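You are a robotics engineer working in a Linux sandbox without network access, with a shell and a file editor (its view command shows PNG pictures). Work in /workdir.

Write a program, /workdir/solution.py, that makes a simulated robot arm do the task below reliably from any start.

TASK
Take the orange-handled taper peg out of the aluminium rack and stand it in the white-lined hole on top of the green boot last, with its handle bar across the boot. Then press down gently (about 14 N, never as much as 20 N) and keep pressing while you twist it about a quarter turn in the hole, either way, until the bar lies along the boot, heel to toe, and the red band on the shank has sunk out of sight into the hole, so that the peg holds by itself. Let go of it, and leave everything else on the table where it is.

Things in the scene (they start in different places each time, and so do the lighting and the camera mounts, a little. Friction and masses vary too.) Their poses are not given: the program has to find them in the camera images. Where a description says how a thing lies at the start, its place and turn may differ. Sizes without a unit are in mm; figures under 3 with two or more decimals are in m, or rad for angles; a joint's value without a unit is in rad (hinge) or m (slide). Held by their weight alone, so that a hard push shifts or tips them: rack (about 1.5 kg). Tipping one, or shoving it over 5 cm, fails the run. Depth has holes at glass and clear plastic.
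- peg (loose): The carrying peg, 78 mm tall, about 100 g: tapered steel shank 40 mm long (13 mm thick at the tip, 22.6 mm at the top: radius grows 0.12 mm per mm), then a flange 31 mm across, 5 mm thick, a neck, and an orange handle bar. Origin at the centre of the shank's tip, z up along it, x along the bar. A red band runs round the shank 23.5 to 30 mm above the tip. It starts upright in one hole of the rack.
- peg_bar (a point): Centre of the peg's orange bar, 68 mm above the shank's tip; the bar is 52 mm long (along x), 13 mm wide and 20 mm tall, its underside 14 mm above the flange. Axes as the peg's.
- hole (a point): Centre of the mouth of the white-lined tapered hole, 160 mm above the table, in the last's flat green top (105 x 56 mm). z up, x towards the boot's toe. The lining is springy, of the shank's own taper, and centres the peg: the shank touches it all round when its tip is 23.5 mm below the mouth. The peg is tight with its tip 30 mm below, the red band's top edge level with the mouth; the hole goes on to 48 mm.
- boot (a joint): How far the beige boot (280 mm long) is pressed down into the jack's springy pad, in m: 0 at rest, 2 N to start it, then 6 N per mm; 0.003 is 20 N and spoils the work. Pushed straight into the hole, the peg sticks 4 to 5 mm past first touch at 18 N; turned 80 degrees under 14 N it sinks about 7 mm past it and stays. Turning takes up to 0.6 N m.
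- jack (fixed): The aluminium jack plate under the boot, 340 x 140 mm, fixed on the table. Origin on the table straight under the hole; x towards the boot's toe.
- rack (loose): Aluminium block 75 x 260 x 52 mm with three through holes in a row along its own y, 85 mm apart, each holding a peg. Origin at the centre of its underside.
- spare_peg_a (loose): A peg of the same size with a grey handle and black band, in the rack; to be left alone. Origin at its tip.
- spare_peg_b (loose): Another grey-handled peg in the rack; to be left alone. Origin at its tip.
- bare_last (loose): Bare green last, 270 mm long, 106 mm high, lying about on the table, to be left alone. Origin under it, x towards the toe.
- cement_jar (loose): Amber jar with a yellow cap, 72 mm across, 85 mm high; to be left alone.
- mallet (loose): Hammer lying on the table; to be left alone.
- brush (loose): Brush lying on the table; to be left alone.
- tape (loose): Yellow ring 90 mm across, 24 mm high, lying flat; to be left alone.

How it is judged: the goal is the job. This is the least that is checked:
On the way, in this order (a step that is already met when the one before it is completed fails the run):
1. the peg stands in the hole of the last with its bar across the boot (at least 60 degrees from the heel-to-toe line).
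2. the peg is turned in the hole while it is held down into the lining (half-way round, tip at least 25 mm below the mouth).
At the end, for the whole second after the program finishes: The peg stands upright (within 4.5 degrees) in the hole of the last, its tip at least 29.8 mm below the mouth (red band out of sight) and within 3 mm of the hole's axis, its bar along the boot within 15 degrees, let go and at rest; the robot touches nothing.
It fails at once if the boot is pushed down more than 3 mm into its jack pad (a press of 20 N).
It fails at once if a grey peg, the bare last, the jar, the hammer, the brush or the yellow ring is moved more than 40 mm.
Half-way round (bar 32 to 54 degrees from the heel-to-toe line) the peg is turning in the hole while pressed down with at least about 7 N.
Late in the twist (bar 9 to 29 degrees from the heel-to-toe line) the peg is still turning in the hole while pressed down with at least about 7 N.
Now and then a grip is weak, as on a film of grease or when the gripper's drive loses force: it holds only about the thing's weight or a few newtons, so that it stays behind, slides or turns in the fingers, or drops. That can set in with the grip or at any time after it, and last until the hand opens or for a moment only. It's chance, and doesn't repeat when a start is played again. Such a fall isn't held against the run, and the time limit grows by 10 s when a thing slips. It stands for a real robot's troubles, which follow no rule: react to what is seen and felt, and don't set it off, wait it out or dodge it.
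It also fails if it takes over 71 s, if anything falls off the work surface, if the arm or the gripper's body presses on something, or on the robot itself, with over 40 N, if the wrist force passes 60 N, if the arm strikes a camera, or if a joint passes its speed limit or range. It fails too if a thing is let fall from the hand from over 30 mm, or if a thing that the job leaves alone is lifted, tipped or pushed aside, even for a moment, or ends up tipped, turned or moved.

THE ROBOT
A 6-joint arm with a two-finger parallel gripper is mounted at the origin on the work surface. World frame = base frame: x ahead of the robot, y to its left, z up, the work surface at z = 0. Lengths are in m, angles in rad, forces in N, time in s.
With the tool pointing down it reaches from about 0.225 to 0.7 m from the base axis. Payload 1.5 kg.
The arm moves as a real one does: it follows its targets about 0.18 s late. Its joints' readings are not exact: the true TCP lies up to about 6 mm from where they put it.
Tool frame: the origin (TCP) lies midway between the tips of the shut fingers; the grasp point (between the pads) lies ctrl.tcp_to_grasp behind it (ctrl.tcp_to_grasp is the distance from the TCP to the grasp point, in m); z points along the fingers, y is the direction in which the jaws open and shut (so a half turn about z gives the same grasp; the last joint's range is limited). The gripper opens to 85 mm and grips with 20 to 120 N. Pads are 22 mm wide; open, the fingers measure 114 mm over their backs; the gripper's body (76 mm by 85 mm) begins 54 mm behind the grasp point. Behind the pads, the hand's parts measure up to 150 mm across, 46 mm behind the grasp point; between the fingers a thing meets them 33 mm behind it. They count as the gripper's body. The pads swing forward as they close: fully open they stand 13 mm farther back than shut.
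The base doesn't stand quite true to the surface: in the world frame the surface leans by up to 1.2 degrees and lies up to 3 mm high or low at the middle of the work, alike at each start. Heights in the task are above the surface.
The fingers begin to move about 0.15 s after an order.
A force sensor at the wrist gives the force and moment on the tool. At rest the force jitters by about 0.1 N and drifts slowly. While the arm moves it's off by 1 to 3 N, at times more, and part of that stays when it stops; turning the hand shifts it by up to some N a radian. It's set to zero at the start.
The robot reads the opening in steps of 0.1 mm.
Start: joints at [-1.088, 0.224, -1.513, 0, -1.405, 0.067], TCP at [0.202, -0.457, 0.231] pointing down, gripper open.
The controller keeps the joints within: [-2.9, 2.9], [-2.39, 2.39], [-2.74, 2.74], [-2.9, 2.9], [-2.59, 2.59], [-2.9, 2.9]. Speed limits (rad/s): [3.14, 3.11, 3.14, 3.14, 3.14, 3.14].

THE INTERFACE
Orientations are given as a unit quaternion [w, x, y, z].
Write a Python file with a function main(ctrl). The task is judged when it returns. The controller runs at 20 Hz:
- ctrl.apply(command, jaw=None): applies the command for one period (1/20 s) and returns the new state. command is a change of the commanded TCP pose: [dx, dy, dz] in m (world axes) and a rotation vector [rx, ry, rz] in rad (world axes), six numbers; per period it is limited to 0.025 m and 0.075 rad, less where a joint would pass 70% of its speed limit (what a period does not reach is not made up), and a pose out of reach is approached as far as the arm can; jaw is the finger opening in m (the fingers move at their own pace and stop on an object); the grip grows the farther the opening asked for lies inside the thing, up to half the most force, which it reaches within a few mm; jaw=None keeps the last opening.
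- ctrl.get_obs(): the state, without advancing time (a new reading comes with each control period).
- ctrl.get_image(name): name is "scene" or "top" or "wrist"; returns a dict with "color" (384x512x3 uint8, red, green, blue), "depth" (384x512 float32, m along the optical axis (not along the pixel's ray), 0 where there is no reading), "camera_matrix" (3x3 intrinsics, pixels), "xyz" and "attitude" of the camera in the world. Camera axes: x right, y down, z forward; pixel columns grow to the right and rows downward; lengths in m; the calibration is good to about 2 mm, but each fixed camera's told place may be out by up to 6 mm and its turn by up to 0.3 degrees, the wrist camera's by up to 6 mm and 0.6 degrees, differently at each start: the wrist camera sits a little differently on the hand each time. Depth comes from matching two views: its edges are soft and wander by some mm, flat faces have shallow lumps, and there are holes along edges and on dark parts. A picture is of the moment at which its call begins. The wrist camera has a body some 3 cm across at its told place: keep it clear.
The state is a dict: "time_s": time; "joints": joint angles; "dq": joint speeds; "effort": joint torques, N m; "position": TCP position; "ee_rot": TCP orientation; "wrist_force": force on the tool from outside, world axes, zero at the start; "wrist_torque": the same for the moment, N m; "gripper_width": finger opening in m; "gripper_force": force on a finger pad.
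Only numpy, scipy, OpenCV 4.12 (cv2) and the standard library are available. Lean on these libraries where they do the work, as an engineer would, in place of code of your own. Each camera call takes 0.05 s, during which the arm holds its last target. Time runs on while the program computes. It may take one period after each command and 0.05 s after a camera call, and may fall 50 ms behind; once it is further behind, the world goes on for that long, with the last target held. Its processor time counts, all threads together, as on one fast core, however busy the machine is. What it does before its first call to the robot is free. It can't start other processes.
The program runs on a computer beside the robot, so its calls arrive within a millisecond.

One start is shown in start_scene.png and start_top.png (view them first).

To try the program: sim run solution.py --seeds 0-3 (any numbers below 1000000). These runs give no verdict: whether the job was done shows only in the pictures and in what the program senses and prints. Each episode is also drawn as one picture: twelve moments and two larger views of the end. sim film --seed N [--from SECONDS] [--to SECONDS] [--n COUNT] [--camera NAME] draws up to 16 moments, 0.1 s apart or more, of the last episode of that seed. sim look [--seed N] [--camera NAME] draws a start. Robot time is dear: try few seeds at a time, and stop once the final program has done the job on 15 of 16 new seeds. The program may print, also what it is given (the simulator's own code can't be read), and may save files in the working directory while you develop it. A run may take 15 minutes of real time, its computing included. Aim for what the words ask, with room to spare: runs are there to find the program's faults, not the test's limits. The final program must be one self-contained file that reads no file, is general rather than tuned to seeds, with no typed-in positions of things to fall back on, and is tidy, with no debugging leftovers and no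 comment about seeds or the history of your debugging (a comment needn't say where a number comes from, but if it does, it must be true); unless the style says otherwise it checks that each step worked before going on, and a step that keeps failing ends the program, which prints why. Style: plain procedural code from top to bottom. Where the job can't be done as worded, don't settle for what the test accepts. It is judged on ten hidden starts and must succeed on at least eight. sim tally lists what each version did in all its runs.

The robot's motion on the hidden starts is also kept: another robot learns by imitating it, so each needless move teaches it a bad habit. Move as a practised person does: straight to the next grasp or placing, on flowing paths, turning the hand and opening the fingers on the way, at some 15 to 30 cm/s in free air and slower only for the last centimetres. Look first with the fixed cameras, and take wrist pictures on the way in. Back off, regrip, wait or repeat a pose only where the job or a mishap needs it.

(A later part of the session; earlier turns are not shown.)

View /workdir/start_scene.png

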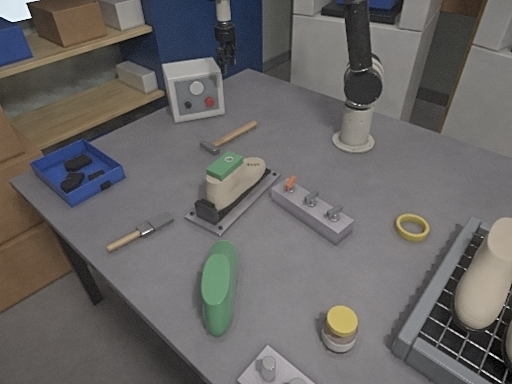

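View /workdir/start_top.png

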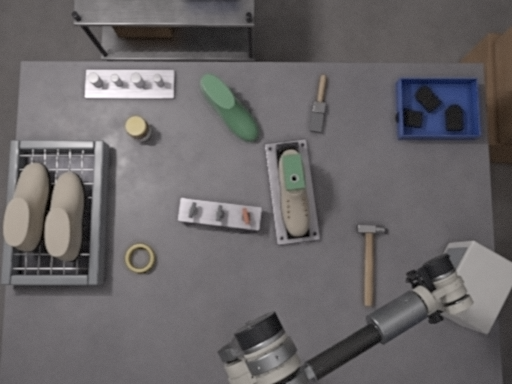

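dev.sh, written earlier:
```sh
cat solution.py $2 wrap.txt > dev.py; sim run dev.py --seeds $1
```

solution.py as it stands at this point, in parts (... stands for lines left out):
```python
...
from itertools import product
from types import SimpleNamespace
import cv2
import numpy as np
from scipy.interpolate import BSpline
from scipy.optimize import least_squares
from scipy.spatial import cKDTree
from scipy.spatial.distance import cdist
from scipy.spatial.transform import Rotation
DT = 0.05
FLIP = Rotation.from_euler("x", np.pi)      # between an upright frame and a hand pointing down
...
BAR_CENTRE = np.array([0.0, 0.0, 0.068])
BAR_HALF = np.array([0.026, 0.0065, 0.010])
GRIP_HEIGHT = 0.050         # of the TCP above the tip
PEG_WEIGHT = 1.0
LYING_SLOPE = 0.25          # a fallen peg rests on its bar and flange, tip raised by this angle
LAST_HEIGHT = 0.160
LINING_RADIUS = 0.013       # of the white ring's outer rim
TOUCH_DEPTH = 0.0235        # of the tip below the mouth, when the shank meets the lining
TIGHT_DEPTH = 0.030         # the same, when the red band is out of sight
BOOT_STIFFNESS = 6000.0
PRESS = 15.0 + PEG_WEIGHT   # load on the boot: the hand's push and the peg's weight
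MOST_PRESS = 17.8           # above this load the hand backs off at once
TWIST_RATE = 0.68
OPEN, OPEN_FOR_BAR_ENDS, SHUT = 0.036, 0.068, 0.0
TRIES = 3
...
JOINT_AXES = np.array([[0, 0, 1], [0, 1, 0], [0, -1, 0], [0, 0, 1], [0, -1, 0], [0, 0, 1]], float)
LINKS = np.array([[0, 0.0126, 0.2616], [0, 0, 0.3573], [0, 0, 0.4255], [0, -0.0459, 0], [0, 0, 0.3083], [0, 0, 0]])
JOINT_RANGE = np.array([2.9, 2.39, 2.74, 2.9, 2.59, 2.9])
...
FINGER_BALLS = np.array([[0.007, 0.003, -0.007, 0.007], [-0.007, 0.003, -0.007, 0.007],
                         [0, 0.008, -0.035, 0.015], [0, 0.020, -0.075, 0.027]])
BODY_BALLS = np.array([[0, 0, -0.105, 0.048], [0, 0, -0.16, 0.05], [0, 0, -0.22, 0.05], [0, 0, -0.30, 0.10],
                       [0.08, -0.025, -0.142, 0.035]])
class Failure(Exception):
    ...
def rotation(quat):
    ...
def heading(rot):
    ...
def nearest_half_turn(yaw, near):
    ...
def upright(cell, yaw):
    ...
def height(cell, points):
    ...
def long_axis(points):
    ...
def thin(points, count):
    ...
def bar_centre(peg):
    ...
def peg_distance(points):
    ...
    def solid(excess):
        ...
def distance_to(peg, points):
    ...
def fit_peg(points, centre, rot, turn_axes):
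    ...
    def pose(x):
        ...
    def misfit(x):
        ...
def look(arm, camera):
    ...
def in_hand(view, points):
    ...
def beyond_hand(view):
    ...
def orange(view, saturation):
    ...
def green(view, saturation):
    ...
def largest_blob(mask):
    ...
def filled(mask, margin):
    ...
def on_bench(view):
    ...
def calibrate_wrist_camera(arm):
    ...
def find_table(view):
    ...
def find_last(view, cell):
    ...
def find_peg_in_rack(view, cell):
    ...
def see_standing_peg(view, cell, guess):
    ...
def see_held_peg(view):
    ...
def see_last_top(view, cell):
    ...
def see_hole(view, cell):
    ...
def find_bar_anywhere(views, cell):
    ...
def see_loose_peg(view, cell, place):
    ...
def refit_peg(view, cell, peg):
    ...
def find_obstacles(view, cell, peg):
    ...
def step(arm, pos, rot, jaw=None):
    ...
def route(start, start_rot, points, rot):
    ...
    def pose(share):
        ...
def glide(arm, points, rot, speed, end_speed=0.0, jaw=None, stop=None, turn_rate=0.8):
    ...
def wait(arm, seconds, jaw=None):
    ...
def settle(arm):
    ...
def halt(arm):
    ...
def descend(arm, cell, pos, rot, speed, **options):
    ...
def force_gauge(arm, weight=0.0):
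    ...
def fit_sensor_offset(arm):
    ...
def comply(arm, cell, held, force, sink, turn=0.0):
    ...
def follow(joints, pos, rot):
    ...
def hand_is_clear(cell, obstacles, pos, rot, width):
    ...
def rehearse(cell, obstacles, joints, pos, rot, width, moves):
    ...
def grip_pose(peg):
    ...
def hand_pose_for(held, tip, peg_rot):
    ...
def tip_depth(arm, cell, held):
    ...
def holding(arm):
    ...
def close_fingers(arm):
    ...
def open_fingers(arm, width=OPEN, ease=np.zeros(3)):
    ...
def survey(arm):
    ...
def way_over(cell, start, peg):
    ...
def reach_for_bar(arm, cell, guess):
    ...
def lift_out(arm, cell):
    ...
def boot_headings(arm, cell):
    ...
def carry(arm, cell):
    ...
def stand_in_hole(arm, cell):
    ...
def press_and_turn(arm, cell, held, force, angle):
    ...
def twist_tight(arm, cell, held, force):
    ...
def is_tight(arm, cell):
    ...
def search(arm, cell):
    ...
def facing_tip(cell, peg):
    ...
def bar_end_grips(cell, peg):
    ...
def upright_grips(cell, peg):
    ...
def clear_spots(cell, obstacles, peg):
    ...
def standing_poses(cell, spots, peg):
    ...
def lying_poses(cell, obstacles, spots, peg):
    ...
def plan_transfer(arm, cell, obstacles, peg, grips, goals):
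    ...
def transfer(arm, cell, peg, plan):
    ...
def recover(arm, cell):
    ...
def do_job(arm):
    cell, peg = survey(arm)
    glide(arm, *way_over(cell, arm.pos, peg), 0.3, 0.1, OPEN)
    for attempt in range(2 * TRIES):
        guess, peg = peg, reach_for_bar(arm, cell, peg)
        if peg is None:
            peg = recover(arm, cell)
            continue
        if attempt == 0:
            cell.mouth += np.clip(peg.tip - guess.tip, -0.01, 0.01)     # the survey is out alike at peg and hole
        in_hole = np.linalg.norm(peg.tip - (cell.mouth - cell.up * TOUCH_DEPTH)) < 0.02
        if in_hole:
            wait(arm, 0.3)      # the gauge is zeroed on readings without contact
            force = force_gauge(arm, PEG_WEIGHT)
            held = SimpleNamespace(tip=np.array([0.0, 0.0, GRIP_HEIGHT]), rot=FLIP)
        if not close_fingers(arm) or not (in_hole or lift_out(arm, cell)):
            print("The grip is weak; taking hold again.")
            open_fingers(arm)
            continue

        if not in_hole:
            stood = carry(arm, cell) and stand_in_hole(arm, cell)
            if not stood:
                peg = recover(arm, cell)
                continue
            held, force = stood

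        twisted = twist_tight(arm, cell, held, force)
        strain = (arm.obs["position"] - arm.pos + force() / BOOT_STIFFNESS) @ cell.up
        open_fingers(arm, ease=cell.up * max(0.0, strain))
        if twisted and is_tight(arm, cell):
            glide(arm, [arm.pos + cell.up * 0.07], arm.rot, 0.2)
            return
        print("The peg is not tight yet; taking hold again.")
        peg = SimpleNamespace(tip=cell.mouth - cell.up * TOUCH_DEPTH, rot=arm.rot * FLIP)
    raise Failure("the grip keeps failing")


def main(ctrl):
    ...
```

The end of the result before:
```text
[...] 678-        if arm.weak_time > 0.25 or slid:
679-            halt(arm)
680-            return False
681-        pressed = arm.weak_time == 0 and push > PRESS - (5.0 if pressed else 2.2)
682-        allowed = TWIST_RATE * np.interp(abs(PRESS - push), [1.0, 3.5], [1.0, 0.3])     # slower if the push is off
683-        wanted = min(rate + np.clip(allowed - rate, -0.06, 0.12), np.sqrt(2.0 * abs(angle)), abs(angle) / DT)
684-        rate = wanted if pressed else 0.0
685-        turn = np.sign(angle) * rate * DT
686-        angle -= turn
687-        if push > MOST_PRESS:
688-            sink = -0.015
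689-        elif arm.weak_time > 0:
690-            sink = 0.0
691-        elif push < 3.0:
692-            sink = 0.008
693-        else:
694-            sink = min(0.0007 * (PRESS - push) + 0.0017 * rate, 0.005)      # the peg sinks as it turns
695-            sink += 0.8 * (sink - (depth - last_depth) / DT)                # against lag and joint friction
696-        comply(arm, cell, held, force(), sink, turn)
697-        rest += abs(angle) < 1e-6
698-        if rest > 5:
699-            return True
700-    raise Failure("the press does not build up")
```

```bash
cd /workdir && cat wrap.txt; cat dev.sh; cat lg.py; grep -n "def close_fingers" -B3 -A32 solution.py; grep -n "def descend" -A25 solution.py; grep -n "def grip_pose" -A12 solution.py; grep -n "def see_standing_peg" -A45 solution.py
```

```bash
cd /workdir && sed -n 1,260p solution.py
```

```text

_main = main
_n=[0];_F=[]
def TRACE(*a):
    _n[0]+=1
    if 'left' in a[0]: _F.append(a[1][2])
    if 'held' in a[0]: print('   push',' '.join('%.1f'%f for f in _F[::3]),'MAX',max(_F));_F.clear()
    if 'left' not in a[0] or _n[0]%VERB==0: print(*a)
VERB=9999
def main(ctrl):
    import pickle, time, traceback
    np.set_printoptions(precision=4, suppress=True, linewidth=200)
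    log, ims = [], []
    class C:
        tcp_to_grasp = ctrl.tcp_to_grasp
        def get_obs(s): return ctrl.get_obs()
        def get_image(s, n):
            o = ctrl.get_obs(); im = ctrl.get_image(n); ims.append(dict(im, obs=o, name=n)); return im
        def apply(s, c, jaw=None):
            o = ctrl.apply(c, jaw); log.append(dict(o, cmd=np.array(c), jaw=jaw)); return o
    try: _main(C())
    except Exception: print(traceback.format_exc())
    name = 'd/r_%d.pkl' % (time.time() * 1000 % 1e9); print(name)
    pickle.dump(dict(log=log, ims=ims), open(name, 'wb'))
cat traced.py $2 wrap.txt > dev.py; sim run dev.py --seeds $1
from u import *
import sys
d=pickle.load(open(sys.argv[1],'rb'));a,b,k=map(float,sys.argv[2:5])
for o in [o for o in d['log'] if a<=o['time_s']<=b][::int(k)]: print('%5.2f'%o['time_s'],np.round(o['position']*1000,1),'j6 %.2f'%o['joints'][5],np.round(o['wrist_force'],1),np.round(o['wrist_torque'],2),'%.1f %.0f'%(o['gripper_width']*1000,o['gripper_force']),o['jaw'])
I=[i['color'][...,::-1] for i in d['ims'][1:]][-12:]
while len(I)%3: I.append(I[0]*0)
cv2.imwrite('a.png',np.vstack([np.hstack(I[j:j+3]) for j in range(0,len(I),3)]))
544-    return arm.obs["gripper_width"] > 0.008
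545-
546-
547:def close_fingers(arm):
548-    """True if they close firmly on something."""
549-    for _ in range(20):
550-        step(arm, arm.pos, arm.rot, SHUT)
551-        if arm.obs["gripper_force"] > 40:
552-            break
553-    return holding(arm) and arm.weak_time == 0
554-
555-
556-def open_fingers(arm, width=OPEN, ease=np.zeros(3)):
557-    """Open the fingers, moving by `ease` while they get going."""
558-    for i in range(20):
559-        step(arm, arm.pos + ease * (0.5 if i < 2 else 0.0), arm.rot, width)
560-        if arm.obs["gripper_width"] > width - 0.008:
561-            return
562-    raise Failure("the fingers do not open")
563-
564-
565-# ---------------------------------------------------------------- the job
566-
567-def survey(arm):
568-    calibrate_wrist_camera(arm)
569-    top = look(arm, "top")
570-    cell = find_table(top)
571-    find_last(top, cell)
572-    level = height(cell, top.points)
573-    cell.clutter = top.points[top.valid & (level > 0.015) & (level < 0.22)]
574-    peg = find_peg_in_rack(top, cell) or find_peg_in_rack(look(arm, "scene"), cell)
575-    if peg is None:
576-        raise Failure("no orange peg is to be seen in the rack")
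577-    return cell, peg
578-
579-
448:def descend(arm, cell, pos, rot, speed, **options):
449-    """Go down to `pos`, lining up over it in the upper part of the way."""
450-    drop = (arm.pos - pos) @ cell.up
451-    return glide(arm, [arm.pos - cell.up * drop * 0.15, pos + cell.up * drop * 0.65,
452-                       pos + cell.up * drop * 0.35, pos], rot, speed, **options)
453-
454-
455-def force_gauge(arm, weight=0.0):
456-    """A function that reads the contact force, zeroed now, plus `weight` resting on the boot."""
457-    offset = arm.sensor_offset
458-    zero = np.median([force - rot @ offset for rot, force in arm.readings[-8:]], axis=0) - [0, 0, weight]
459-    return lambda: arm.readings[-1][1] - arm.readings[-1][0] @ offset - zero
460-
461-
462-def fit_sensor_offset(arm):
463-    """The force sensor's sideways offset turns with the hand: fit it to the readings so far."""
464-    rots, forces = (np.array(column) for column in zip(*arm.readings))
465-    basis = np.concatenate([rots[:, :2, :2], np.broadcast_to(np.eye(2), (len(rots), 2, 2))], axis=2)
466-    solution = np.linalg.lstsq(basis.reshape(-1, 4), forces[:, :2].ravel(), rcond=0.01)[0]
467-    arm.sensor_offset = np.r_[solution[:2], 0.0]
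468-
469-
470-def comply(arm, cell, held, force, sink, turn=0.0):
471-    """One period in the hole: sink, turn about the peg's axis and give way to sideways force."""
472-    side = force - cell.up * (force @ cell.up)
473-    size = max(np.linalg.norm(side), 1e-6)
527:def grip_pose(peg):
528-    return peg.tip + peg.rot.apply([0.0, 0.0, GRIP_HEIGHT]), peg.rot * FLIP
529-
530-
531-def hand_pose_for(held, tip, peg_rot):
532-    """Where the hand must be to bring the held peg to the given pose."""
533-    rot = peg_rot * held.rot.inv()
534-    return tip - rot.apply(held.tip), rot
535-
536-
537-def tip_depth(arm, cell, held):
538-    """How far the held peg's tip is below where the mouth is with the boot at rest."""
539-    tip = arm.obs["position"] + rotation(arm.obs["ee_rot"]).apply(held.tip)
236:def see_standing_peg(view, cell, guess):
237-    """Pose of the upright peg near `guess` in a wrist picture, or None."""
238-    mask = orange(view, 45) & view.valid
239-    mask[mask] = np.linalg.norm(view.points[mask] - bar_centre(guess), axis=1) < 0.06
240-    mask = largest_blob(mask)
241-    if mask.sum() < 150:
242-        return None
243-    points = thin(view.points[filled(mask, margin=1) & view.valid], 400)     # highlights included
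244-    top = np.percentile(points @ cell.up, 80)
245-    points = points[points @ cell.up > top - 0.02]
246-    face = points[points @ cell.up > top - 0.003]
247-    rot = upright(cell, nearest_half_turn(long_axis(face), heading(guess.rot)))
248-    # A finger may hide the bar's far end, so measure from the end next to the camera.
249-    middle, along = face.mean(axis=0), rot.apply([1.0, 0.0, 0.0])
250-    along *= np.sign((view.eye - middle) @ along)
251-    middle = middle + along * (np.percentile((face - middle) @ along, 99) + 0.0005 - BAR_HALF[0])
252-    peg = fit_peg(points, middle - cell.up * BAR_HALF[2], rot, [[0, 0, 1]])
253-    plausible = np.linalg.norm(peg.tip - guess.tip) < 0.035 and height(cell, peg.tip) > -0.015
254-    return peg if plausible and peg.share > 0.8 else None
255-
256-
257-def see_held_peg(view):
258-    """Pose of the peg between the fingers, in the tool frame, or None."""
259-    rows = slice(view.valid.shape[0] // 3, None)
260-    near = view.valid[rows] & (np.abs(view.points[rows, :, 2] - view.hand_pos[2]) < 0.08)
261-    p = in_hand(view, view.points[rows][near])
262-    between = (np.abs(p[:, 1]) < 0.0045) & (np.abs(p[:, 0]) < 0.045) & (p[:, 2] > -0.045)
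263-    bar = p[between & orange(view, 30)[rows][near]]
264-    if len(bar) < 100:
265-        return None
266-    p = p[between]
267-    for pitch in (0.0, 0.3, -0.3, 0.6, -0.6):
268-        rot = FLIP * Rotation.from_euler("y", pitch)
269-        x, _, z = (bar @ rot.as_matrix()).T
270-        centre = rot.apply([np.percentile(x, 95) - BAR_HALF[0], 0.0, np.percentile(z, 70) - BAR_HALF[2]])
271-        guess = SimpleNamespace(tip=centre - rot.apply(BAR_CENTRE), rot=rot)
272-        peg = fit_peg(thin(p[distance_to(guess, p) < 0.006], 500), centre, rot, [[0, 1, 0]])
273-        if np.mean(np.abs(distance_to(peg, bar)) < 0.002) > 0.8:
274-            peg.tip[1] = 0.0        # the fingers centre it
275-            if (FLIP * peg.rot).magnitude() < 0.03:
276-                peg.rot = FLIP      # the hole will straighten it, and the hand can turn about its own axis
277-            return peg
278-    return None
279-
280-
281-def see_last_top(view, cell):
```

```text
"""Take the orange peg from the rack, stand it in the boot last and twist it tight.

The fixed cameras give rough places, the wrist camera refines them on the way in, and the wrist
force sensor governs the press. A weak grip is renewed; a fallen peg is stood up and taken again.
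Units are m, rad, N and s.
"""
from itertools import product
from types import SimpleNamespace

import cv2
import numpy as np
from scipy.interpolate import BSpline
from scipy.optimize import least_squares
from scipy.spatial import cKDTree
from scipy.spatial.distance import cdist
from scipy.spatial.transform import Rotation

DT = 0.05
FLIP = Rotation.from_euler("x", np.pi)      # between an upright frame and a hand pointing down

# The peg, in its own frame: origin at the tip, z up the shank, x along the bar.
BAR_CENTRE = np.array([0.0, 0.0, 0.068])
BAR_HALF = np.array([0.026, 0.0065, 0.010])
GRIP_HEIGHT = 0.050         # of the TCP above the tip
PEG_WEIGHT = 1.0
LYING_SLOPE = 0.25          # a fallen peg rests on its bar and flange, tip raised by this angle

LAST_HEIGHT = 0.160
LINING_RADIUS = 0.013       # of the white ring's outer rim
TOUCH_DEPTH = 0.0235        # of the tip below the mouth, when the shank meets the lining
TIGHT_DEPTH = 0.030         # the same, when the red band is out of sight
BOOT_STIFFNESS = 6000.0

PRESS = 15.0 + PEG_WEIGHT   # load on the boot: the hand's push and the peg's weight
MOST_PRESS = 17.8           # above this load the hand backs off at once
TWIST_RATE = 0.68
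OPEN, OPEN_FOR_BAR_ENDS, SHUT = 0.036, 0.068, 0.0
TRIES = 3

# The arm: for each joint, its axis and the offset from it to the next joint (last: to the TCP).
JOINT_AXES = np.array([[0, 0, 1], [0, 1, 0], [0, -1, 0], [0, 0, 1], [0, -1, 0], [0, 0, 1]], float)
LINKS = np.array([[0, 0.0126, 0.2616], [0, 0, 0.3573], [0, 0, 0.4255], [0, -0.0459, 0], [0, 0, 0.3083], [0, 0, 0]])
JOINT_RANGE = np.array([2.9, 2.39, 2.74, 2.9, 2.59, 2.9])

# Balls (x, y, z, radius) in the tool frame: round a finger, with y counted from its pad, and round
# the gripper's body, the wrist and the camera.
FINGER_BALLS = np.array([[0.007, 0.003, -0.007, 0.007], [-0.007, 0.003, -0.007, 0.007],
                         [0, 0.008, -0.035, 0.015], [0, 0.020, -0.075, 0.027]])
BODY_BALLS = np.array([[0, 0, -0.105, 0.048], [0, 0, -0.16, 0.05], [0, 0, -0.22, 0.05], [0, 0, -0.30, 0.10],
                       [0.08, -0.025, -0.142, 0.035]])


class Failure(Exception):
    """A step that cannot be completed."""


# ---------------------------------------------------------------- geometry

def rotation(quat):
    return Rotation.from_quat(np.roll(quat, -1))


def heading(rot):
    x = rot.apply([1.0, 0.0, 0.0])
    return np.arctan2(x[1], x[0])


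def nearest_half_turn(yaw, near):
    """The heading of the same undirected line that is closest to `near`."""
    return near + (yaw - near + np.pi / 2) % np.pi - np.pi / 2


def upright(cell, yaw):
    """A frame that stands square on the table with the given heading."""
    return Rotation.from_rotvec(np.cross([0.0, 0.0, 1.0], cell.up)) * Rotation.from_euler("z", yaw)


def height(cell, points):
    return points @ cell.up - cell.level


def long_axis(points):
    """Heading of the direction in which the points spread most."""
    x, y = np.linalg.eigh(np.cov(points[:, :2].T))[1][:, 1]
    return np.arctan2(y, x)


def thin(points, count):
    return points[::max(1, len(points) // count)]


def bar_centre(peg):
    return peg.tip + peg.rot.apply(BAR_CENTRE)


def peg_distance(points):
    """Signed distance from points, given in the peg's frame, to its bar, flange and shank."""
    def solid(excess):
        return np.linalg.norm(np.maximum(excess, 0), axis=1) + np.minimum(excess.max(axis=1), 0)

    radius, z = np.hypot(points[:, 0], points[:, 1]), points[:, 2]
    bar = solid(np.abs(points - BAR_CENTRE) - BAR_HALF + 0.002) - 0.002
    flange = solid(np.c_[radius - 0.0155, np.abs(z - 0.0425) - 0.0025])
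    shank = solid(np.c_[radius - 0.0065 - 0.12 * z, np.abs(z - 0.02) - 0.02])
    return np.minimum(bar, np.minimum(flange, shank))


def distance_to(peg, points):
    return peg_distance((points - peg.tip) @ peg.rot.as_matrix())


def fit_peg(points, centre, rot, turn_axes):
    """Refine a guess of the bar's centre and attitude; it may turn about `turn_axes` (peg frame)."""
    turn_axes = np.array(turn_axes, float)

    def pose(x):
        return centre + x[:3], rot * Rotation.from_rotvec(x[3:] @ turn_axes)

    def misfit(x):
        c, r = pose(x)
        return np.r_[peg_distance((points - c) @ r.as_matrix() + BAR_CENTRE), 0.1 * x[:3]]

    scale = np.r_[np.full(3, 0.001), np.full(len(turn_axes), 0.03)]
    fit = least_squares(misfit, np.zeros(len(scale)), x_scale=scale, loss="soft_l1",
                        f_scale=0.0005, ftol=1e-4, gtol=None, max_nfev=15)
    c, r = pose(fit.x)
    return SimpleNamespace(tip=c - r.apply(BAR_CENTRE), rot=r,
                           share=np.mean(np.abs(fit.fun) < 0.0015))


# ---------------------------------------------------------------- seeing

def look(arm, camera):
    """A picture, with each pixel's ray and point in the world."""
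    obs = arm.ctrl.get_obs()
    image = arm.ctrl.get_image(camera)
    hand_rot = rotation(obs["ee_rot"])
    eye = np.array(image["xyz"], float)
    if camera == "wrist":
        eye += hand_rot.apply(arm.camera_shift)
    depth = image["depth"]
    v, u = np.indices(depth.shape, dtype=np.float32)
    to_ray = rotation(image["attitude"]).as_matrix() @ np.linalg.inv(image["camera_matrix"])
    rays = cv2.transform(cv2.merge([u, v, np.ones_like(u)]), to_ray)
    return SimpleNamespace(hsv=cv2.cvtColor(image["color"], cv2.COLOR_RGB2HSV), eye=eye, rays=rays,
                           points=rays * depth[..., None] + eye.astype(np.float32), valid=depth > 0,
                           focal=image["camera_matrix"][0][0], hand_pos=obs["position"], hand_rot=hand_rot)


def in_hand(view, points):
    return (points - view.hand_pos) @ view.hand_rot.as_matrix()


def beyond_hand(view):
    """Pixels of a wrist picture that are well away from the hand and its blurred edges."""
    hand = view.valid & (in_hand(view, view.points)[..., 2] < 0.005)
    return cv2.dilate(hand.astype(np.uint8), np.ones((13, 13))) == 0


def orange(view, saturation):
    return cv2.inRange(view.hsv, (3, saturation, 45), (13, 255, 255)) > 0


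def green(view, saturation):
    return cv2.inRange(view.hsv, (42, saturation, 35), (90, 255, 255)) > 0


def largest_blob(mask):
    count, labels, stats, _ = cv2.connectedComponentsWithStats(mask.astype(np.uint8))
    return labels == 1 + np.argmax(stats[1:, cv2.CC_STAT_AREA]) if count > 1 else mask


def filled(mask, margin):
    """The mask's convex hull, less `margin` pixels all round."""
    hull = mask.astype(np.uint8)
    cv2.fillConvexPoly(hull, cv2.convexHull(cv2.findNonZero(hull)), 1)
    return cv2.erode(hull, np.ones((2 * margin + 1,) * 2)) > 0


def on_bench(view):
    """Pixels that show something within the arm's reach."""
    x, y = view.points[..., 0], view.points[..., 1]
    return view.valid & (x > 0.15) & (x * x + y * y < 0.75 ** 2)


def calibrate_wrist_camera(arm):
    """Find the camera's mounting error from where it sees the pads of the wide-open fingers."""
    view = look(arm, "wrist")
    p = in_hand(view, view.points[view.valid & (view.points[..., 2] > view.hand_pos[2] - 0.01)])
    p = p[(np.abs(p[:, 0]) < 0.025) & (np.abs(np.abs(p[:, 1]) - 0.045) < 0.015) & (p[:, 2] > -0.04)]
    pads = p[p[:, 2] < -0.02]
    if len(pads) < 300:
        raise Failure("the wrist camera does not see the fingers")
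    edge = np.percentile(pads[:, 0], 85)
    edge = np.median(pads[np.abs(pads[:, 0] - edge) < 0.0015, 0])
    faces = pads[np.abs(pads[:, 0] - (edge - 0.011)) < 0.005, 1]
    middle = (np.median(faces[faces > 0]) + np.median(faces[faces < 0])) / 2
    end = np.percentile(p[np.abs(p[:, 0] - edge) < 0.001, 2], 99)
    arm.camera_shift = np.clip([0.011 - edge, -middle, -0.0138 - end], -0.008, 0.008)


def find_table(view):
    points = thin(view.points[on_bench(view) & (np.abs(view.points[..., 2]) < 0.025)], 3000)
    basis = np.c_[points[:, :2], np.ones(len(points))]
    near = np.ones(len(points), bool)
    for band in (0.01, 0.006, 0.004, 0.004):
        plane = np.linalg.lstsq(basis[near], points[near, 2], rcond=None)[0]
        near = np.abs(basis @ plane - points[:, 2]) < band
    up = np.r_[-plane[:2], 1.0]
    return SimpleNamespace(up=up / np.linalg.norm(up), level=plane[2])


def find_last(view, cell):
    """Rough place and heading of the green top, and of the hole in it, from the top camera."""
    level = np.abs(height(cell, view.points) - LAST_HEIGHT) < 0.015
    top = largest_blob(on_bench(view) & green(view, 12) & level)
    if top.sum() < 100:
        raise Failure("the green top of the last is not to be seen")
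    inside = filled(top, margin=3)
    ray = view.rays[inside][np.argmin(cv2.blur(view.hsv[..., 2], (3, 3))[inside])]     # the hole is dark
    cell.mouth = view.eye + ray * (LAST_HEIGHT - height(cell, view.eye)) / (ray @ cell.up)
    cell.boot_yaw = long_axis(view.points[top])


def find_peg_in_rack(view, cell):
    """Rough pose of the orange peg standing in the rack, from a fixed camera, or None."""
    level = np.abs(height(cell, view.points) - 0.085) < 0.02
    bar = view.points[largest_blob(on_bench(view) & orange(view, 50) & level)]
    if len(bar) < 20:
        return None
    centre = bar.mean(axis=0).astype(float)
    return SimpleNamespace(tip=centre + cell.up * (0.012 - height(cell, centre)),
                           rot=upright(cell, long_axis(bar)))


def see_standing_peg(view, cell, guess):
    """Pose of the upright peg near `guess` in a wrist picture, or None."""
    mask = orange(view, 45) & view.valid
    mask[mask] = np.linalg.norm(view.points[mask] - bar_centre(guess), axis=1) < 0.06
    mask = largest_blob(mask)
    if mask.sum() < 150:
        return None
    points = thin(view.points[filled(mask, margin=1) & view.valid], 400)     # highlights included
    top = np.percentile(points @ cell.up, 80)
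    points = points[points @ cell.up > top - 0.02]
    face = points[points @ cell.up > top - 0.003]
    rot = upright(cell, nearest_half_turn(long_axis(face), heading(guess.rot)))
    # A finger may hide the bar's far end, so measure from the end next to the camera.
    middle, along = face.mean(axis=0), rot.apply([1.0, 0.0, 0.0])
    along *= np.sign((view.eye - middle) @ along)
    middle = middle + along * (np.percentile((face - middle) @ along, 99) + 0.0005 - BAR_HALF[0])
    peg = fit_peg(points, middle - cell.up * BAR_HALF[2], rot, [[0, 0, 1]])
    plausible = np.linalg.norm(peg.tip - guess.tip) < 0.035 and height(cell, peg.tip) > -0.015
    return peg if plausible and peg.share > 0.8 else None


def see_held_peg(view):
    """Pose of the peg between the fingers, in the tool frame, or None."""
    rows = slice(view.valid.shape[0] // 3, None)
    near = view.valid[rows] & (np.abs(view.points[rows, :, 2] - view.hand_pos[2]) < 0.08)
```

```bash
cd /workdir && python3 - <<'E'
s=open('solution.py').read()
s=s.replace("""        if not in_hole:
            stood = carry""","""        glide(arm, [arm.pos + cell.up * 0.1], arm.rot, 0.2)
        glide(arm, [np.array([0.202,-0.457,0.3])], arm.rot, 0.3)
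        wait(arm, 0.4)
        for _ in range(4): look(arm,'top'); look(arm,'scene')
        return
        if not in_hole:
            stood = carry""").replace("""    cell, peg = survey(arm)
""","""    for _ in range(4): look(arm,'top'); look(arm,'scene')
    cell, peg = survey(arm)
""")
open('pick.py','w').write(s+open('wrap.txt').read())
E
sim run pick.py --seeds 14 | grep -v drawn; sim tally | tail -1; f=$(ls -t d/r_*.pkl|head -1); python3 lg.py $f 2.5 6 1
python3 - $f <<'E'
import pickle,sys,cv2,numpy as np
d=pickle.load(open(sys.argv[1],'rb'))
out=[]
for n in('top','scene'):
    I=[i['color'].astype(float) for i in d['ims'] if i['name']==n]
    a=np.mean(I[:4],0);b=np.mean(I[-4:],0)
    out.append(np.hstack([a,np.clip(128+3*(b-a),0,255)]))
cv2.imwrite('b.png',cv2.resize(np.vstack(out).astype(np.uint8)[...,::-1],None,fx=1.7,fy=1.7,interpolation=cv2.INTER_CUBIC))
E
```

View /workdir/b.png

```text
seed 14: ran (10.9 s)
  peaks (forces smoothed over 0.04 s; joint_speed as a share of its limit): {'wrist_N': 6.05, 'joint_speed': 0.25}
  printed:
    Done.
    d/r_229448098.pkl
1 run
version 25, pick.py: 1 runs, on seeds 14; peak wrist force 6 N, highest fall 0 mm, largest shift of a thing to be left alone 3 mm
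 2.50 [407.2 -13.3 223.8] j6 0.01 [ 0.2  0.5 -0.4] [ 0.02  0.   -0.03] 36.0 0 0.036
 2.55 [413.5   0.1 222.6] j6 -0.01 [ 1.   0.6 -0.2] [0.   0.01 0.  ] 36.0 0 0.036
 2.60 [419.8  13.5 221.3] j6 -0.02 [0.7 0.8 0.9] [ 0.    0.01 -0.  ] 36.0 0 0.036
 2.65 [426.1  26.9 219.8] j6 -0.03 [ 0.3  0.4 -0.4] [-0.    0.01 -0.01] 36.0 0 0.036
 2.70 [432.5  40.2 218.1] j6 -0.05 [ 0.5 -0.1  0.4] [0.01 0.   0.01] 36.0 0 0.036
 2.75 [438.8  53.6 216.3] j6 -0.06 [ 1.3 -0.5  0.2] [-0.01  0.01 -0.01] 36.0 0 0.036
 2.80 [445.1  66.9 214.3] j6 -0.07 [ 0.4 -0.3  0.5] [-0.    0.01 -0.02] 36.0 0 0.036
 2.85 [451.5  80.2 212. ] j6 -0.09 [0.5 0.5 0.3] [-0.    0.   -0.02] 36.0 0 0.036
 2.90 [457.8  93.5 209.5] j6 -0.10 [ 0.5  0.2 -0.2] [-0.01 -0.02 -0.03] 36.0 0 0.036
 2.95 [464.1 106.7 206.6] j6 -0.11 [-0.5  0.6 -0. ] [0.01 0.   0.01] 36.0 0 0.036
 3.00 [470.4 119.9 203.4] j6 -0.12 [ 0.3  0.6 -0.2] [ 0.02  0.02 -0.03] 36.0 0 0.036
 3.05 [476.6 132.9 199.7] j6 -0.13 [-0.7 -0.  -0.8] [-0.   -0.    0.02] 36.0 0 0.036
 3.10 [482.8 145.8 195.5] j6 -0.13 [ 0.7 -0.4 -0.5] [ 0.02 -0.   -0.01] 36.0 0 0.036
 3.15 [488.8 158.4 190.6] j6 -0.14 [1.4 1.4 0.3] [ 0.01 -0.   -0.01] 36.0 0 0.036
 3.20 [494.5 170.3 185.1] j6 -0.14 [1.2 1.2 0.1] [ 0.04 -0.01 -0.03] 36.0 0 0.036
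 3.25 [499.7 181.2 178.9] j6 -0.14 [ 1.   1.1 -0.4] [ 0.03 -0.01 -0.02] 36.0 0 0.036
 3.30 [504.3 191.  172.1] j6 -0.14 [1.8 0.8 1. ] [ 0.06  0.   -0.02] 36.0 0 0.036
 3.35 [508.2 199.3 164.8] j6 -0.14 [1.  0.5 0.3] [ 0.05 -0.01 -0.01] 36.0 0 0.036
 3.40 [511.3 206.  157.1] j6 -0.14 [ 1.5  1.7 -0.2] [ 0.04 -0.01 -0.01] 36.0 0 0.036
 3.45 [513.7 211.2 149.3] j6 -0.14 [1.1 0.8 0.3] [ 0.06 -0.01 -0.01] 36.0 0 0.036
 3.50 [515.3 214.7 141.7] j6 -0.14 [ 1.6  0.6 -0.1] [ 0.04  0.   -0.01] 36.0 0 0.036
 3.60 [517.9 218.1 129.9] j6 -0.14 [ 0.4  0.7 -0.5] [ 0.03 -0.01 -0.01] 36.0 0 None
 3.65 [518.8 218.8 126.6] j6 -0.14 [ 0.1  0.7 -0.9] [-0.    0.03 -0.02] 36.0 0 None
 3.70 [520.2 219.5 123.9] j6 -0.14 [ 0.3  0.5 -0.5] [ 0.01  0.01 -0.  ] 36.0 0 None
 3.75 [521.9 220.2 120.9] j6 -0.14 [1.  0.3 0.3] [ 0.02 -0.   -0.  ] 36.0 0 None
 3.80 [523.6 220.9 117.4] j6 -0.14 [1.4 0.4 0.2] [ 0.01  0.02 -0.02] 36.0 0 None
 3.85 [525.  221.6 113.3] j6 -0.13 [ 1.3  0.7 -0.1] [ 0.02 -0.01 -0.02] 36.0 0 None
 3.90 [525.7 221.9 108.2] j6 -0.13 [0.9 1.1 0.6] [ 0.03 -0.01 -0.02] 36.0 0 None
 3.95 [525.6 221.9 102.5] j6 -0.12 [ 1.   0.6 -0. ] [ 0.02  0.01 -0.02] 36.0 0 None
 4.00 [525.4 221.7  96.7] j6 -0.11 [0.8 0.9 0.1] [ 0.01  0.03 -0.01] 36.0 0 None
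 4.05 [525.3 221.4  91.1] j6 -0.11 [ 1.2  0.3 -0.1] [ 0.01  0.01 -0.02] 36.0 0 None
 4.10 [525.3 220.9  85.8] j6 -0.10 [ 0.7  0.7 -0.3] [ 0.01  0.01 -0.03] 36.0 0 None
 4.15 [525.5 220.4  80.6] j6 -0.09 [ 0.2  0.3 -0.1] [-0.    0.01 -0.01] 36.0 0 None
 4.20 [525.6 219.9  75.8] j6 -0.09 [ 0.6  0.4 -0.3] [ 0.01  0.01 -0.03] 36.0 0 None
 4.25 [525.6 219.4  71.5] j6 -0.09 [ 0.2  0.8 -0.2] [ 0.02  0.   -0.03] 36.0 0 None
 4.30 [525.7 218.8  68.1] j6 -0.08 [ 0.9  0.3 -0.6] [ 0.    0.02 -0.03] 36.0 0 None
 4.35 [525.6 218.5  65.9] j6 -0.08 [ 1.   0.5 -0.8] [-0.    0.   -0.03] 36.0 0 None
 4.40 [525.8 218.4  64.8] j6 -0.08 [ 0.7  0.5 -0.5] [-0.01  0.01 -0.01] 36.0 0 0.0
 4.45 [526.  218.4  64.4] j6 -0.08 [ 0.8  0.5 -0.2] [ 0.01  0.01 -0.01] 36.0 0 0.0
 4.50 [526.1 218.4  64.3] j6 -0.08 [0.8 0.4 0.3] [ 0.01  0.02 -0.02] 36.0 0 0.0
 4.55 [526.3 218.4  64.3] j6 -0.08 [ 0.8  0.4 -0.1] [ 0.01  0.01 -0.01] 30.0 0 0.0
 4.60 [526.3 218.4  64.2] j6 -0.08 [0.6 0.4 0.1] [ 0.01  0.01 -0.03] 22.8 0 0.0
 4.65 [526.3 218.3  64.2] j6 -0.08 [ 0.8  0.5 -0. ] [ 0.01  0.01 -0.01] 15.2 0 0.0
 4.70 [526.4 218.3  64.3] j6 -0.08 [0.3 0.5 6.2] [ 0.01  0.1  -0.02] 12.1 61 0.0
 4.75 [526.4 218.3  64.3] j6 -0.08 [0.2 0.6 6.2] [ 0.05  0.09 -0.01] 12.1 61 None
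 4.80 [526.4 218.3  64.3] j6 -0.08 [0.2 0.7 6. ] [ 0.03  0.1  -0.01] 12.1 61 None
 4.85 [526.4 218.3  64.3] j6 -0.08 [0.3 0.6 6.1] [ 0.04  0.1  -0.01] 12.1 61 None
 4.90 [526.4 218.3  64.3] j6 -0.08 [0.3 0.6 6.1] [ 0.05  0.1  -0.  ] 12.1 61 None
 4.95 [525.5 217.8  64.6] j6 -0.08 [ 1.1  0.7 -2.6] [ 0.03 -0.03 -0.02] 12.1 60 None
 5.00 [523.7 216.9  67. ] j6 -0.08 [ 1.5  0.9 -3.5] [ 0.21 -0.25 -0.  ] 12.1 60 None
 5.05 [522.5 216.3  72.8] j6 -0.08 [ 1.2  0.3 -3.8] [ 0.1  -0.12 -0.01] 12.1 60 None
 5.10 [522.6 216.3  81.6] j6 -0.08 [ 1.4 -0.  -1.5] [ 0.    0.01 -0.01] 12.1 60 None
 5.15 [523.6 216.8  91.2] j6 -0.08 [ 1.3  0.2 -0.8] [ 0.02 -0.01 -0.02] 12.1 60 None
 5.20 [524.4 217.1  99.9] j6 -0.08 [ 0.9  0.3 -0.9] [ 0.01 -0.03 -0.03] 12.1 60 None
 5.25 [524.4 217.1 107.9] j6 -0.08 [ 1.2  0.4 -1.5] [ 0.01 -0.   -0.02] 12.1 60 None
 5.30 [524.2 217.  116.3] j6 -0.08 [ 0.1  0.3 -2.5] [ 0.01 -0.01 -0.01] 12.1 60 None
 5.35 [524.1 216.9 125.4] j6 -0.08 [ 1.  -0.1 -1.6] [ 0.02 -0.    0.  ] 12.1 60 None
 5.40 [524.2 216.9 134.9] j6 -0.08 [ 0.6 -0.1 -1.7] [ 0.02 -0.01 -0.01] 12.1 60 None
 5.45 [524.3 216.9 144.8] j6 -0.08 [-0.1 -0.3 -1.4] [ 0.01  0.   -0.02] 12.1 60 None
 5.50 [524.4 217.  154.7] j6 -0.08 [-0.   0.7 -1.5] [-0.01  0.01 -0.01] 12.1 60 None
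 5.55 [524.6 217.  164.3] j6 -0.08 [ 1.4 -0.1 -1.1] [ 0.01 -0.02  0.  ] 12.1 60 None
 5.60 [524.7 217.  173.4] j6 -0.08 [ 1.3  0.2 -1.6] [ 0.01  0.   -0.01] 12.1 60 None
 5.65 [524.8 217.1 181.6] j6 -0.08 [ 0.9  0.4 -1.3] [0.01 0.01 0.  ] 12.1 60 None
 5.70 [524.8 217.1 188.8] j6 -0.08 [ 0.7  0.2 -0.9] [0.02 0.02 0.  ] 12.1 60 None
 5.75 [524.8 217.  195.2] j6 -0.08 [ 0.8  0.5 -0.7] [ 0.    0.02 -0.01] 12.1 60 None
 5.80 [524.9 217.1 200.9] j6 -0.08 [ 0.4  0.2 -0.8] [ 0.01 -0.   -0.02] 12.1 60 None
 5.85 [525.1 217.2 205.5] j6 -0.08 [ 0.5  0.2 -0.9] [ 0.02  0.01 -0.02] 12.1 60 None
 5.90 [525.2 217.2 208.7] j6 -0.08 [ 1.   0.7 -1.3] [ 0.03 -0.01 -0.02] 12.1 60 None
 5.95 [524.9 217.  210.6] j6 -0.08 [ 0.3  0.2 -1.6] [-0.    0.02  0.  ] 12.1 60 None
 6.00 [524.6 216.9 212.8] j6 -0.08 [ 0.6  0.4 -1.4] [ 0.03  0.01 -0.01] 12.1 60 None
```

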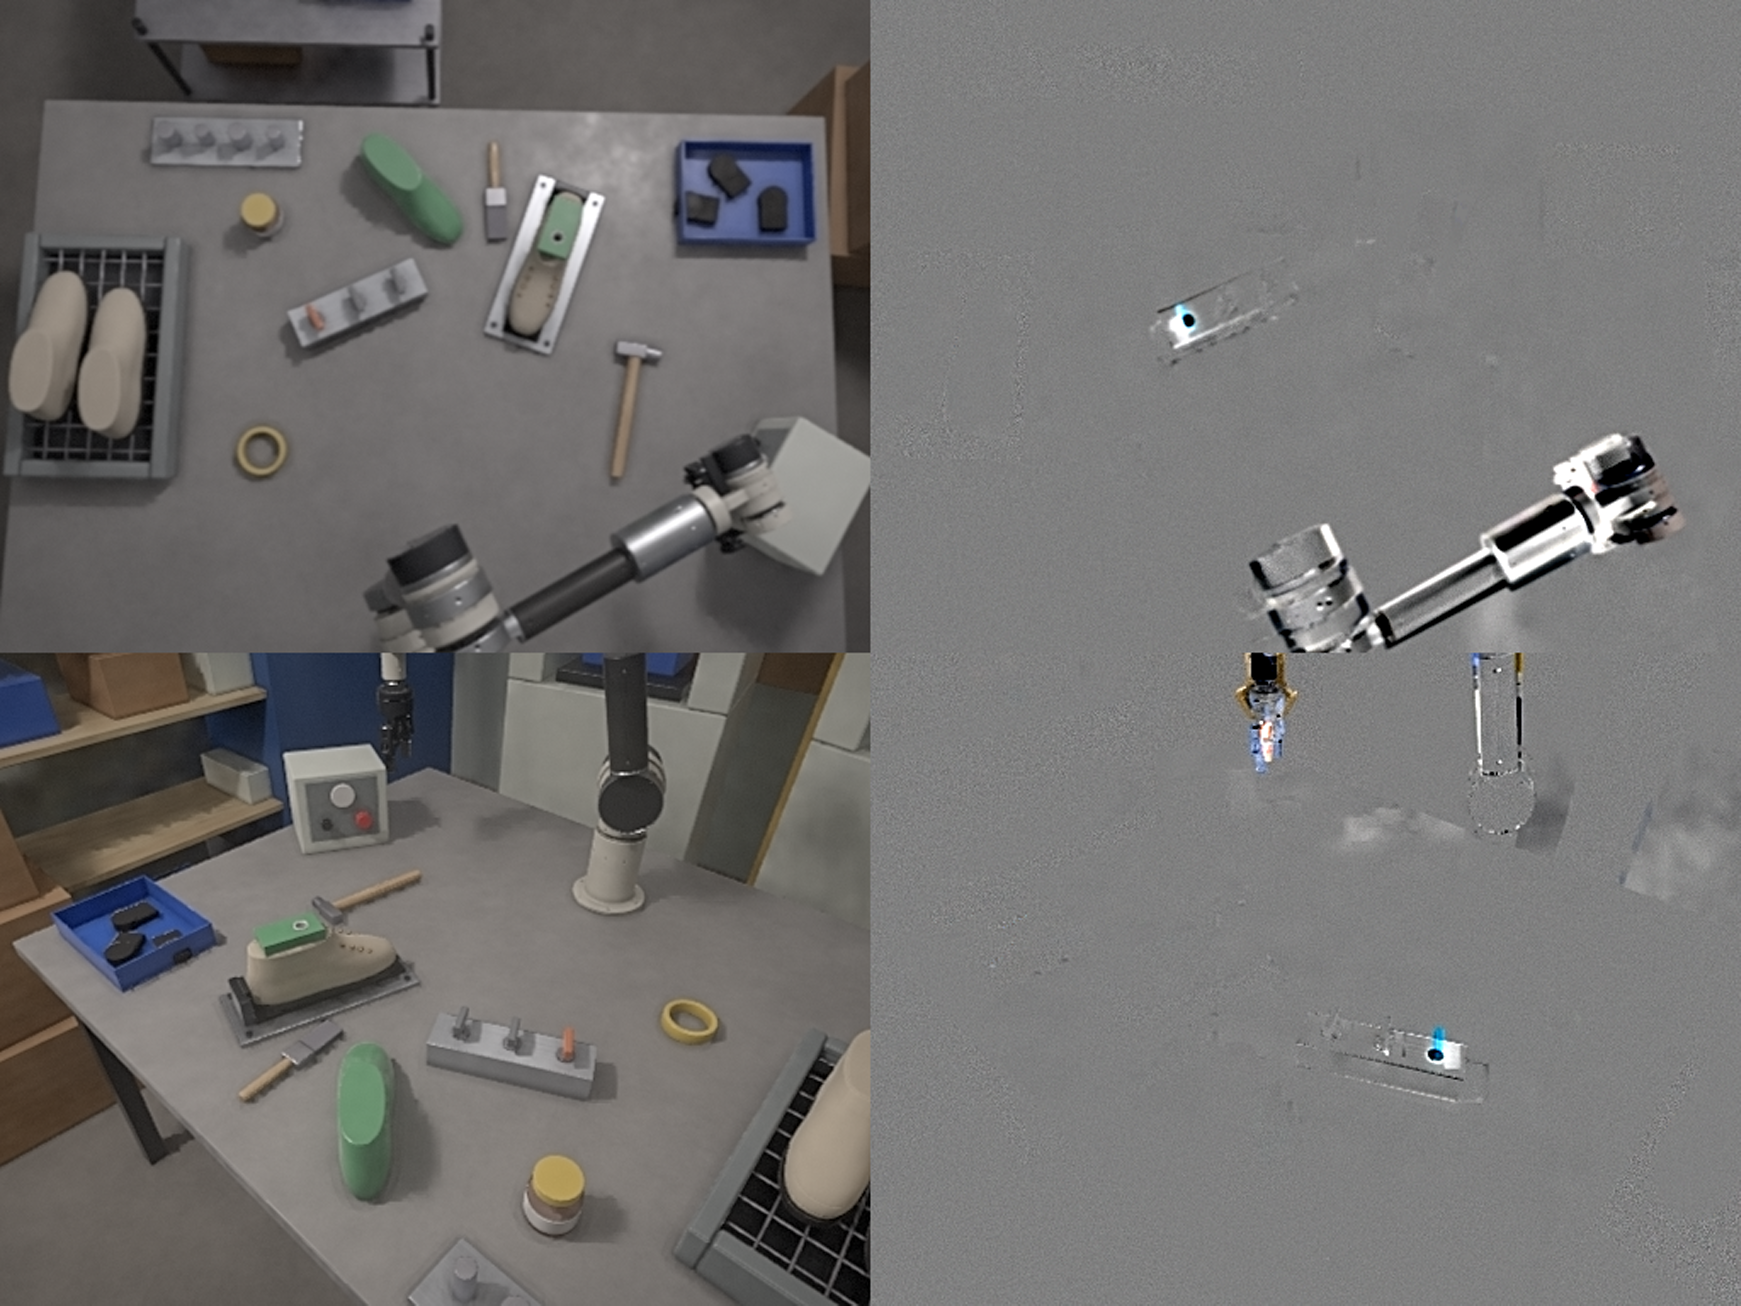

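```bash
cd /workdir && sed -n 372,447p solution.py; sed -n 470,526p solution.py; f=$(ls -t d/r_*.pkl|head -1); python3 - $f <<'E'
import pickle,sys,numpy as np
np.set_printoptions(precision=2,suppress=True,linewidth=200)
d=pickle.load(open(sys.argv[1],'rb'))
L=d['log'];p=np.array([0.202,-0.457,0.231]);
j0=[o for o in L if o['time_s']>4.85][0]
c=np.cumsum([o['cmd'][:3] for o in L],0); i0=[i for i,o in enumerate(L) if o is j0][0]
for i,o in enumerate(L):
    if 4.1<o['time_s']<5.6: print('%.2f'%o['time_s'],(c[i]-c[i0-4])*1e3,(o['position']-j0['position'])*1e3,(o['joints']-j0['joints'])*1e3,o['effort'][1:3])
E
```

```text


def find_obstacles(view, cell, peg):
    """Tops of the things on the table: from the wrist picture near the peg, from the survey elsewhere."""
    seen = thin(view.points[view.valid & beyond_hand(view) & (height(cell, view.points) > 0.008)], 20000)
    seen = seen[(distance_to(peg, seen) > 0.01) & (np.linalg.norm(seen[:, :2] - peg.tip[:2], axis=1) < 0.2)]
    seen = seen[cKDTree(seen).query(seen, 6)[0][:, -1] < 0.005]       # drops stray points at edges
    far = np.linalg.norm(cell.clutter[:, :2] - bar_centre(peg)[:2], axis=1) > 0.1
    points = np.vstack([thin(seen, 5000), cell.clutter[far]])
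    return SimpleNamespace(heights=height(cell, points), tree=cKDTree(points[:, :2]))


# ---------------------------------------------------------------- moving

def step(arm, pos, rot, jaw=None):
    """Command one period."""
    move = pos - arm.pos
    arm.obs = arm.ctrl.apply(np.r_[move, (rot * arm.rot.inv()).as_rotvec()], jaw)
    arm.pos, arm.rot, arm.speed = pos, rot, np.linalg.norm(move) / DT
    arm.readings.append((rotation(arm.obs["ee_rot"]).as_matrix(), arm.obs["wrist_force"]))
    arm.weak_time = 0.0 if arm.obs["gripper_force"] > 25 else arm.weak_time + DT


def route(start, start_rot, points, rot):
    """A spline with the given control points: its length, its turn and its pose at a share of the way."""
    control = np.vstack([start, *points])
    degree = min(3, len(control) - 1)
    knots = np.r_[np.zeros(degree), np.linspace(0, 1, len(control) - degree + 1), np.ones(degree)]
    path = BSpline(knots, control, degree)(np.linspace(0, 1, 200))
    arc = np.r_[0, np.cumsum(np.linalg.norm(np.diff(path, axis=0), axis=1))]
    turn = (rot * start_rot.inv()).as_rotvec()

    def pose(share):
        return (np.array([np.interp(share * arc[-1], arc, axis) for axis in path.T]),
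                Rotation.from_rotvec(turn * share ** 2 * (3 - 2 * share)) * start_rot)

    return max(arc[-1], 1e-6), max(np.linalg.norm(turn), 1e-6), pose


def glide(arm, points, rot, speed, end_speed=0.0, jaw=None, stop=None, turn_rate=0.8):
    """Follow a spline with the control points `points`, turning to `rot`. False if `stop` ends it."""
    length, turn, pose = route(arm.pos, arm.rot, points, rot)
    speed = min(speed, turn_rate * length / turn)
    done, pace = 0.0, arm.speed
    while done < length:
        pace = min(speed, pace + 0.7 * DT, np.sqrt(end_speed ** 2 + 0.8 * (length - done)))
        done = min(length, done + pace * DT)
        step(arm, *pose(done / length), jaw)
        if stop is not None and stop():
            arm.speed = 0.0
            return False
    arm.speed = end_speed
    return True


def wait(arm, seconds, jaw=None):
    for _ in range(round(seconds / DT)):
        step(arm, arm.pos, arm.rot, jaw)


def settle(arm):
    """Let the arm catch up with its target; if it does not, go on from where it is."""
    for _ in range(12):
        if np.linalg.norm(arm.obs["position"] - arm.pos) < 0.003:
            return
        wait(arm, DT)
    arm.pos, arm.rot = np.array(arm.obs["position"]), rotation(arm.obs["ee_rot"])


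def halt(arm):
    """Take the target back to where the lagging arm is, so that it stops short."""
    back = arm.obs["position"] - arm.pos
    step(arm, arm.pos + back * min(1.0, 0.02 / max(np.linalg.norm(back), 1e-6)), arm.rot)
    arm.speed = 0.0


def comply(arm, cell, held, force, sink, turn=0.0):
    """One period in the hole: sink, turn about the peg's axis and give way to sideways force."""
    side = force - cell.up * (force @ cell.up)
    size = max(np.linalg.norm(side), 1e-6)
    give = side / size * np.clip(0.0006 * (size - 1.0), 0.0, 0.004)
    spin = Rotation.from_rotvec(cell.up * turn)
    lever = arm.rot.apply(held.tip)
    step(arm, arm.pos + lever - spin.apply(lever) + (give - cell.up * sink) * DT, spin * arm.rot)


# ---------------------------------------------------------------- trying a move before making it

def follow(joints, pos, rot):
    """The joint angles next to `joints` that give the pose, or None if they are not safe to use."""
    goal = rot.as_matrix() @ np.diag([-1.0, -1.0, 1.0])
    for _ in range(8):
        frame, origins, axes = np.eye(3), [np.zeros(3)], []
        for angle, axis, link in zip(joints, JOINT_AXES, LINKS):
            frame = frame @ cv2.Rodrigues(axis * angle)[0]
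            axes.append(frame @ axis)
            origins.append(origins[-1] + frame @ link)
        error = np.r_[pos - origins[-1], cv2.Rodrigues(goal @ frame.T)[0].ravel()]
        if np.linalg.norm(error) < 0.005:
            bent = joints[2] < -0.4 and joints[4] < -0.5        # elbow and wrist are far from straight
            return joints if bent and np.all(np.abs(joints) < JOINT_RANGE - 0.1) else None
        jacobian = np.c_[np.cross(axes, origins[-1] - np.array(origins[:-1])), axes].T
        joints = joints + np.linalg.lstsq(jacobian, error, rcond=0.01)[0]
    return None


def hand_is_clear(cell, obstacles, pos, rot, width):
    finger = FINGER_BALLS + [0, width / 2, 0, 0]
    balls = np.vstack([BODY_BALLS, finger, finger * [1, -1, 1, 1]])
    for centre, radius in zip(pos + rot.apply(balls[:, :3]), balls[:, 3]):
        clearance = height(cell, centre) - radius
        if clearance < 0.2 and clearance < obstacles.heights[
                obstacles.tree.query_ball_point(centre[:2], radius)].max(initial=0.0):
            return False
    return True


def rehearse(cell, obstacles, joints, pos, rot, width, moves):
    """The joint angles after the (points, rot) glides, or None if the arm can't make them freely."""
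    if not all(hand_is_clear(cell, obstacles, points[-1], end_rot, width) for points, end_rot in moves):
        return None
    for points, end_rot in moves:
        length, turn, pose = route(pos, rot, points, end_rot)
        for share in np.linspace(0, 1, 2 + int(length / 0.04 + turn / 0.3))[1:]:
            pos, rot = pose(share)
            joints = follow(joints, pos, rot)
            if joints is None or not hand_is_clear(cell, obstacles, pos, rot, width):
                return None
    return joints


# ---------------------------------------------------------------- holding

4.15 [-0.02  0.02  1.87] [-0.94  2.06 16.32] [  3.49 -20.22  12.88   1.25 -33.21 -13.68] [-10.8    4.66]
4.20 [0. 0. 0.] [-0.85  1.57 11.47] [  2.62 -14.26   9.05   1.25 -23.89  -8.92] [-12.06   4.99]
4.25 [0. 0. 0.] [-0.81  1.06  7.19] [  1.9   -8.93   5.71   0.96 -15.84  -5.5 ] [-13.89   5.34]
4.30 [0. 0. 0.] [-0.77  0.53  3.83] [ 1.3  -4.7   3.14  0.34 -9.68 -3.26] [-15.76   5.66]
4.35 [0. 0. 0.] [-0.79  0.23  1.65] [ 0.85 -1.94  1.5   0.31 -5.71 -1.87] [-15.77   5.59]
4.40 [0. 0. 0.] [-0.68  0.09  0.53] [ 0.54 -0.51  0.68  0.31 -3.32 -1.05] [-14.59   5.2 ]
4.45 [0. 0. 0.] [-0.47  0.06  0.11] [ 0.33  0.01  0.36  0.3  -1.88 -0.56] [-13.29   4.81]
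4.50 [0. 0. 0.] [-0.28  0.07  0.01] [ 0.19  0.11  0.23  0.3  -1.04 -0.29] [-12.38   4.53]
4.55 [0. 0. 0.] [-0.17  0.07 -0.02] [ 0.1   0.11  0.15  0.3  -0.56 -0.13] [-12.02   4.52]
4.60 [0. 0. 0.] [-0.14  0.05 -0.06] [ 0.03  0.11  0.03  0.3  -0.31 -0.06] [-11.71   4.42]
4.65 [0. 0. 0.] [-0.15  0.01 -0.11] [-0.01  0.11 -0.09  0.3  -0.17 -0.01] [-11.54   4.47]
4.70 [0. 0. 0.] [0. 0. 0.] [ 0.   -0.    0.01  0.01 -0.   -0.  ] [-11.22   4.18]
4.75 [-0.02  0.02  1.75] [ 0.  0. -0.] [-0.  0.  0.  0.  0. -0.] [-11.12   4.15]
4.80 [-0.06  0.05  5.25] [-0.  0. -0.] [-0.  0. -0.  0.  0. -0.] [-14.46   4.9 ]
4.85 [-0.11  0.09 10.5 ] [-0.  0. -0.] [ 0. -0. -0.  0.  0. -0.] [-22.68   7.03]
4.90 [-0.19  0.15 17.5 ] [0. 0. 0.] [0. 0. 0. 0. 0. 0.] [-36.7   10.82]
4.95 [-0.29  0.23 26.25] [-0.96 -0.48  0.28] [-0.02 -0.65 -0.21  0.05 -3.56 -0.  ] [-48.74  17.21]
5.00 [-0.4   0.32 36.25] [-2.76 -1.4   2.71] [ -0.04  -4.41   0.6    0.06 -13.79  -0.  ] [-52.65  23.14]
5.05 [-0.5   0.41 46.25] [-3.97 -2.02  8.55] [ -0.02 -11.96   4.72   0.05 -29.55  -0.  ] [-51.19  24.1 ]
5.10 [-0.55  0.44 50.  ] [-3.85 -2.   17.35] [ -0.01 -22.34  12.32   0.04 -47.51  -0.  ] [-43.66  21.42]
5.15 [-0.65  0.53 59.99] [-2.81 -1.52 26.94] [ -0.01 -33.29  21.1    0.04 -63.84  -0.  ] [-35.98  18.53]
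5.20 [-0.76  0.62 69.99] [-2.04 -1.17 35.58] [ -0.01 -42.97  29.2    0.04 -78.82  -0.  ] [-37.31  19.33]
5.25 [-0.87  0.71 79.99] [-2.04 -1.2  43.66] [ -0.01 -51.73  37.15   0.05 -95.5   -0.  ] [-40.03  20.97]
5.30 [-0.98  0.8  89.99] [-2.28 -1.36 52.05] [  -0.01  -60.35   46.01    0.05 -113.91   -0.  ] [-40.93  21.76]
5.35 [-1.09  0.88 99.99] [-2.35 -1.43 61.08] [  -0.01  -69.11   56.22    0.05 -133.33   -0.  ] [-40.41  21.81]
5.40 [ -1.2    0.97 109.99] [-2.26 -1.41 70.65] [  -0.01  -77.91   67.65    0.05 -153.44   -0.  ] [-39.44  21.63]
5.45 [ -1.3    1.05 118.93] [-2.13 -1.38 80.5 ] [  -0.01  -86.48   80.02    0.04 -174.08    0.  ] [-38.58  21.48]
5.50 [ -1.38   1.12 126.81] [-2.01 -1.35 90.41] [  -0.01  -94.62   93.05    0.04 -194.87    0.  ] [-37.34  20.91]
5.55 [ -1.46   1.18 133.62] [ -1.87  -1.31 100.06] [  -0.01 -102.07  106.3     0.04 -215.07   -0.  ] [-36.17  20.48]
```

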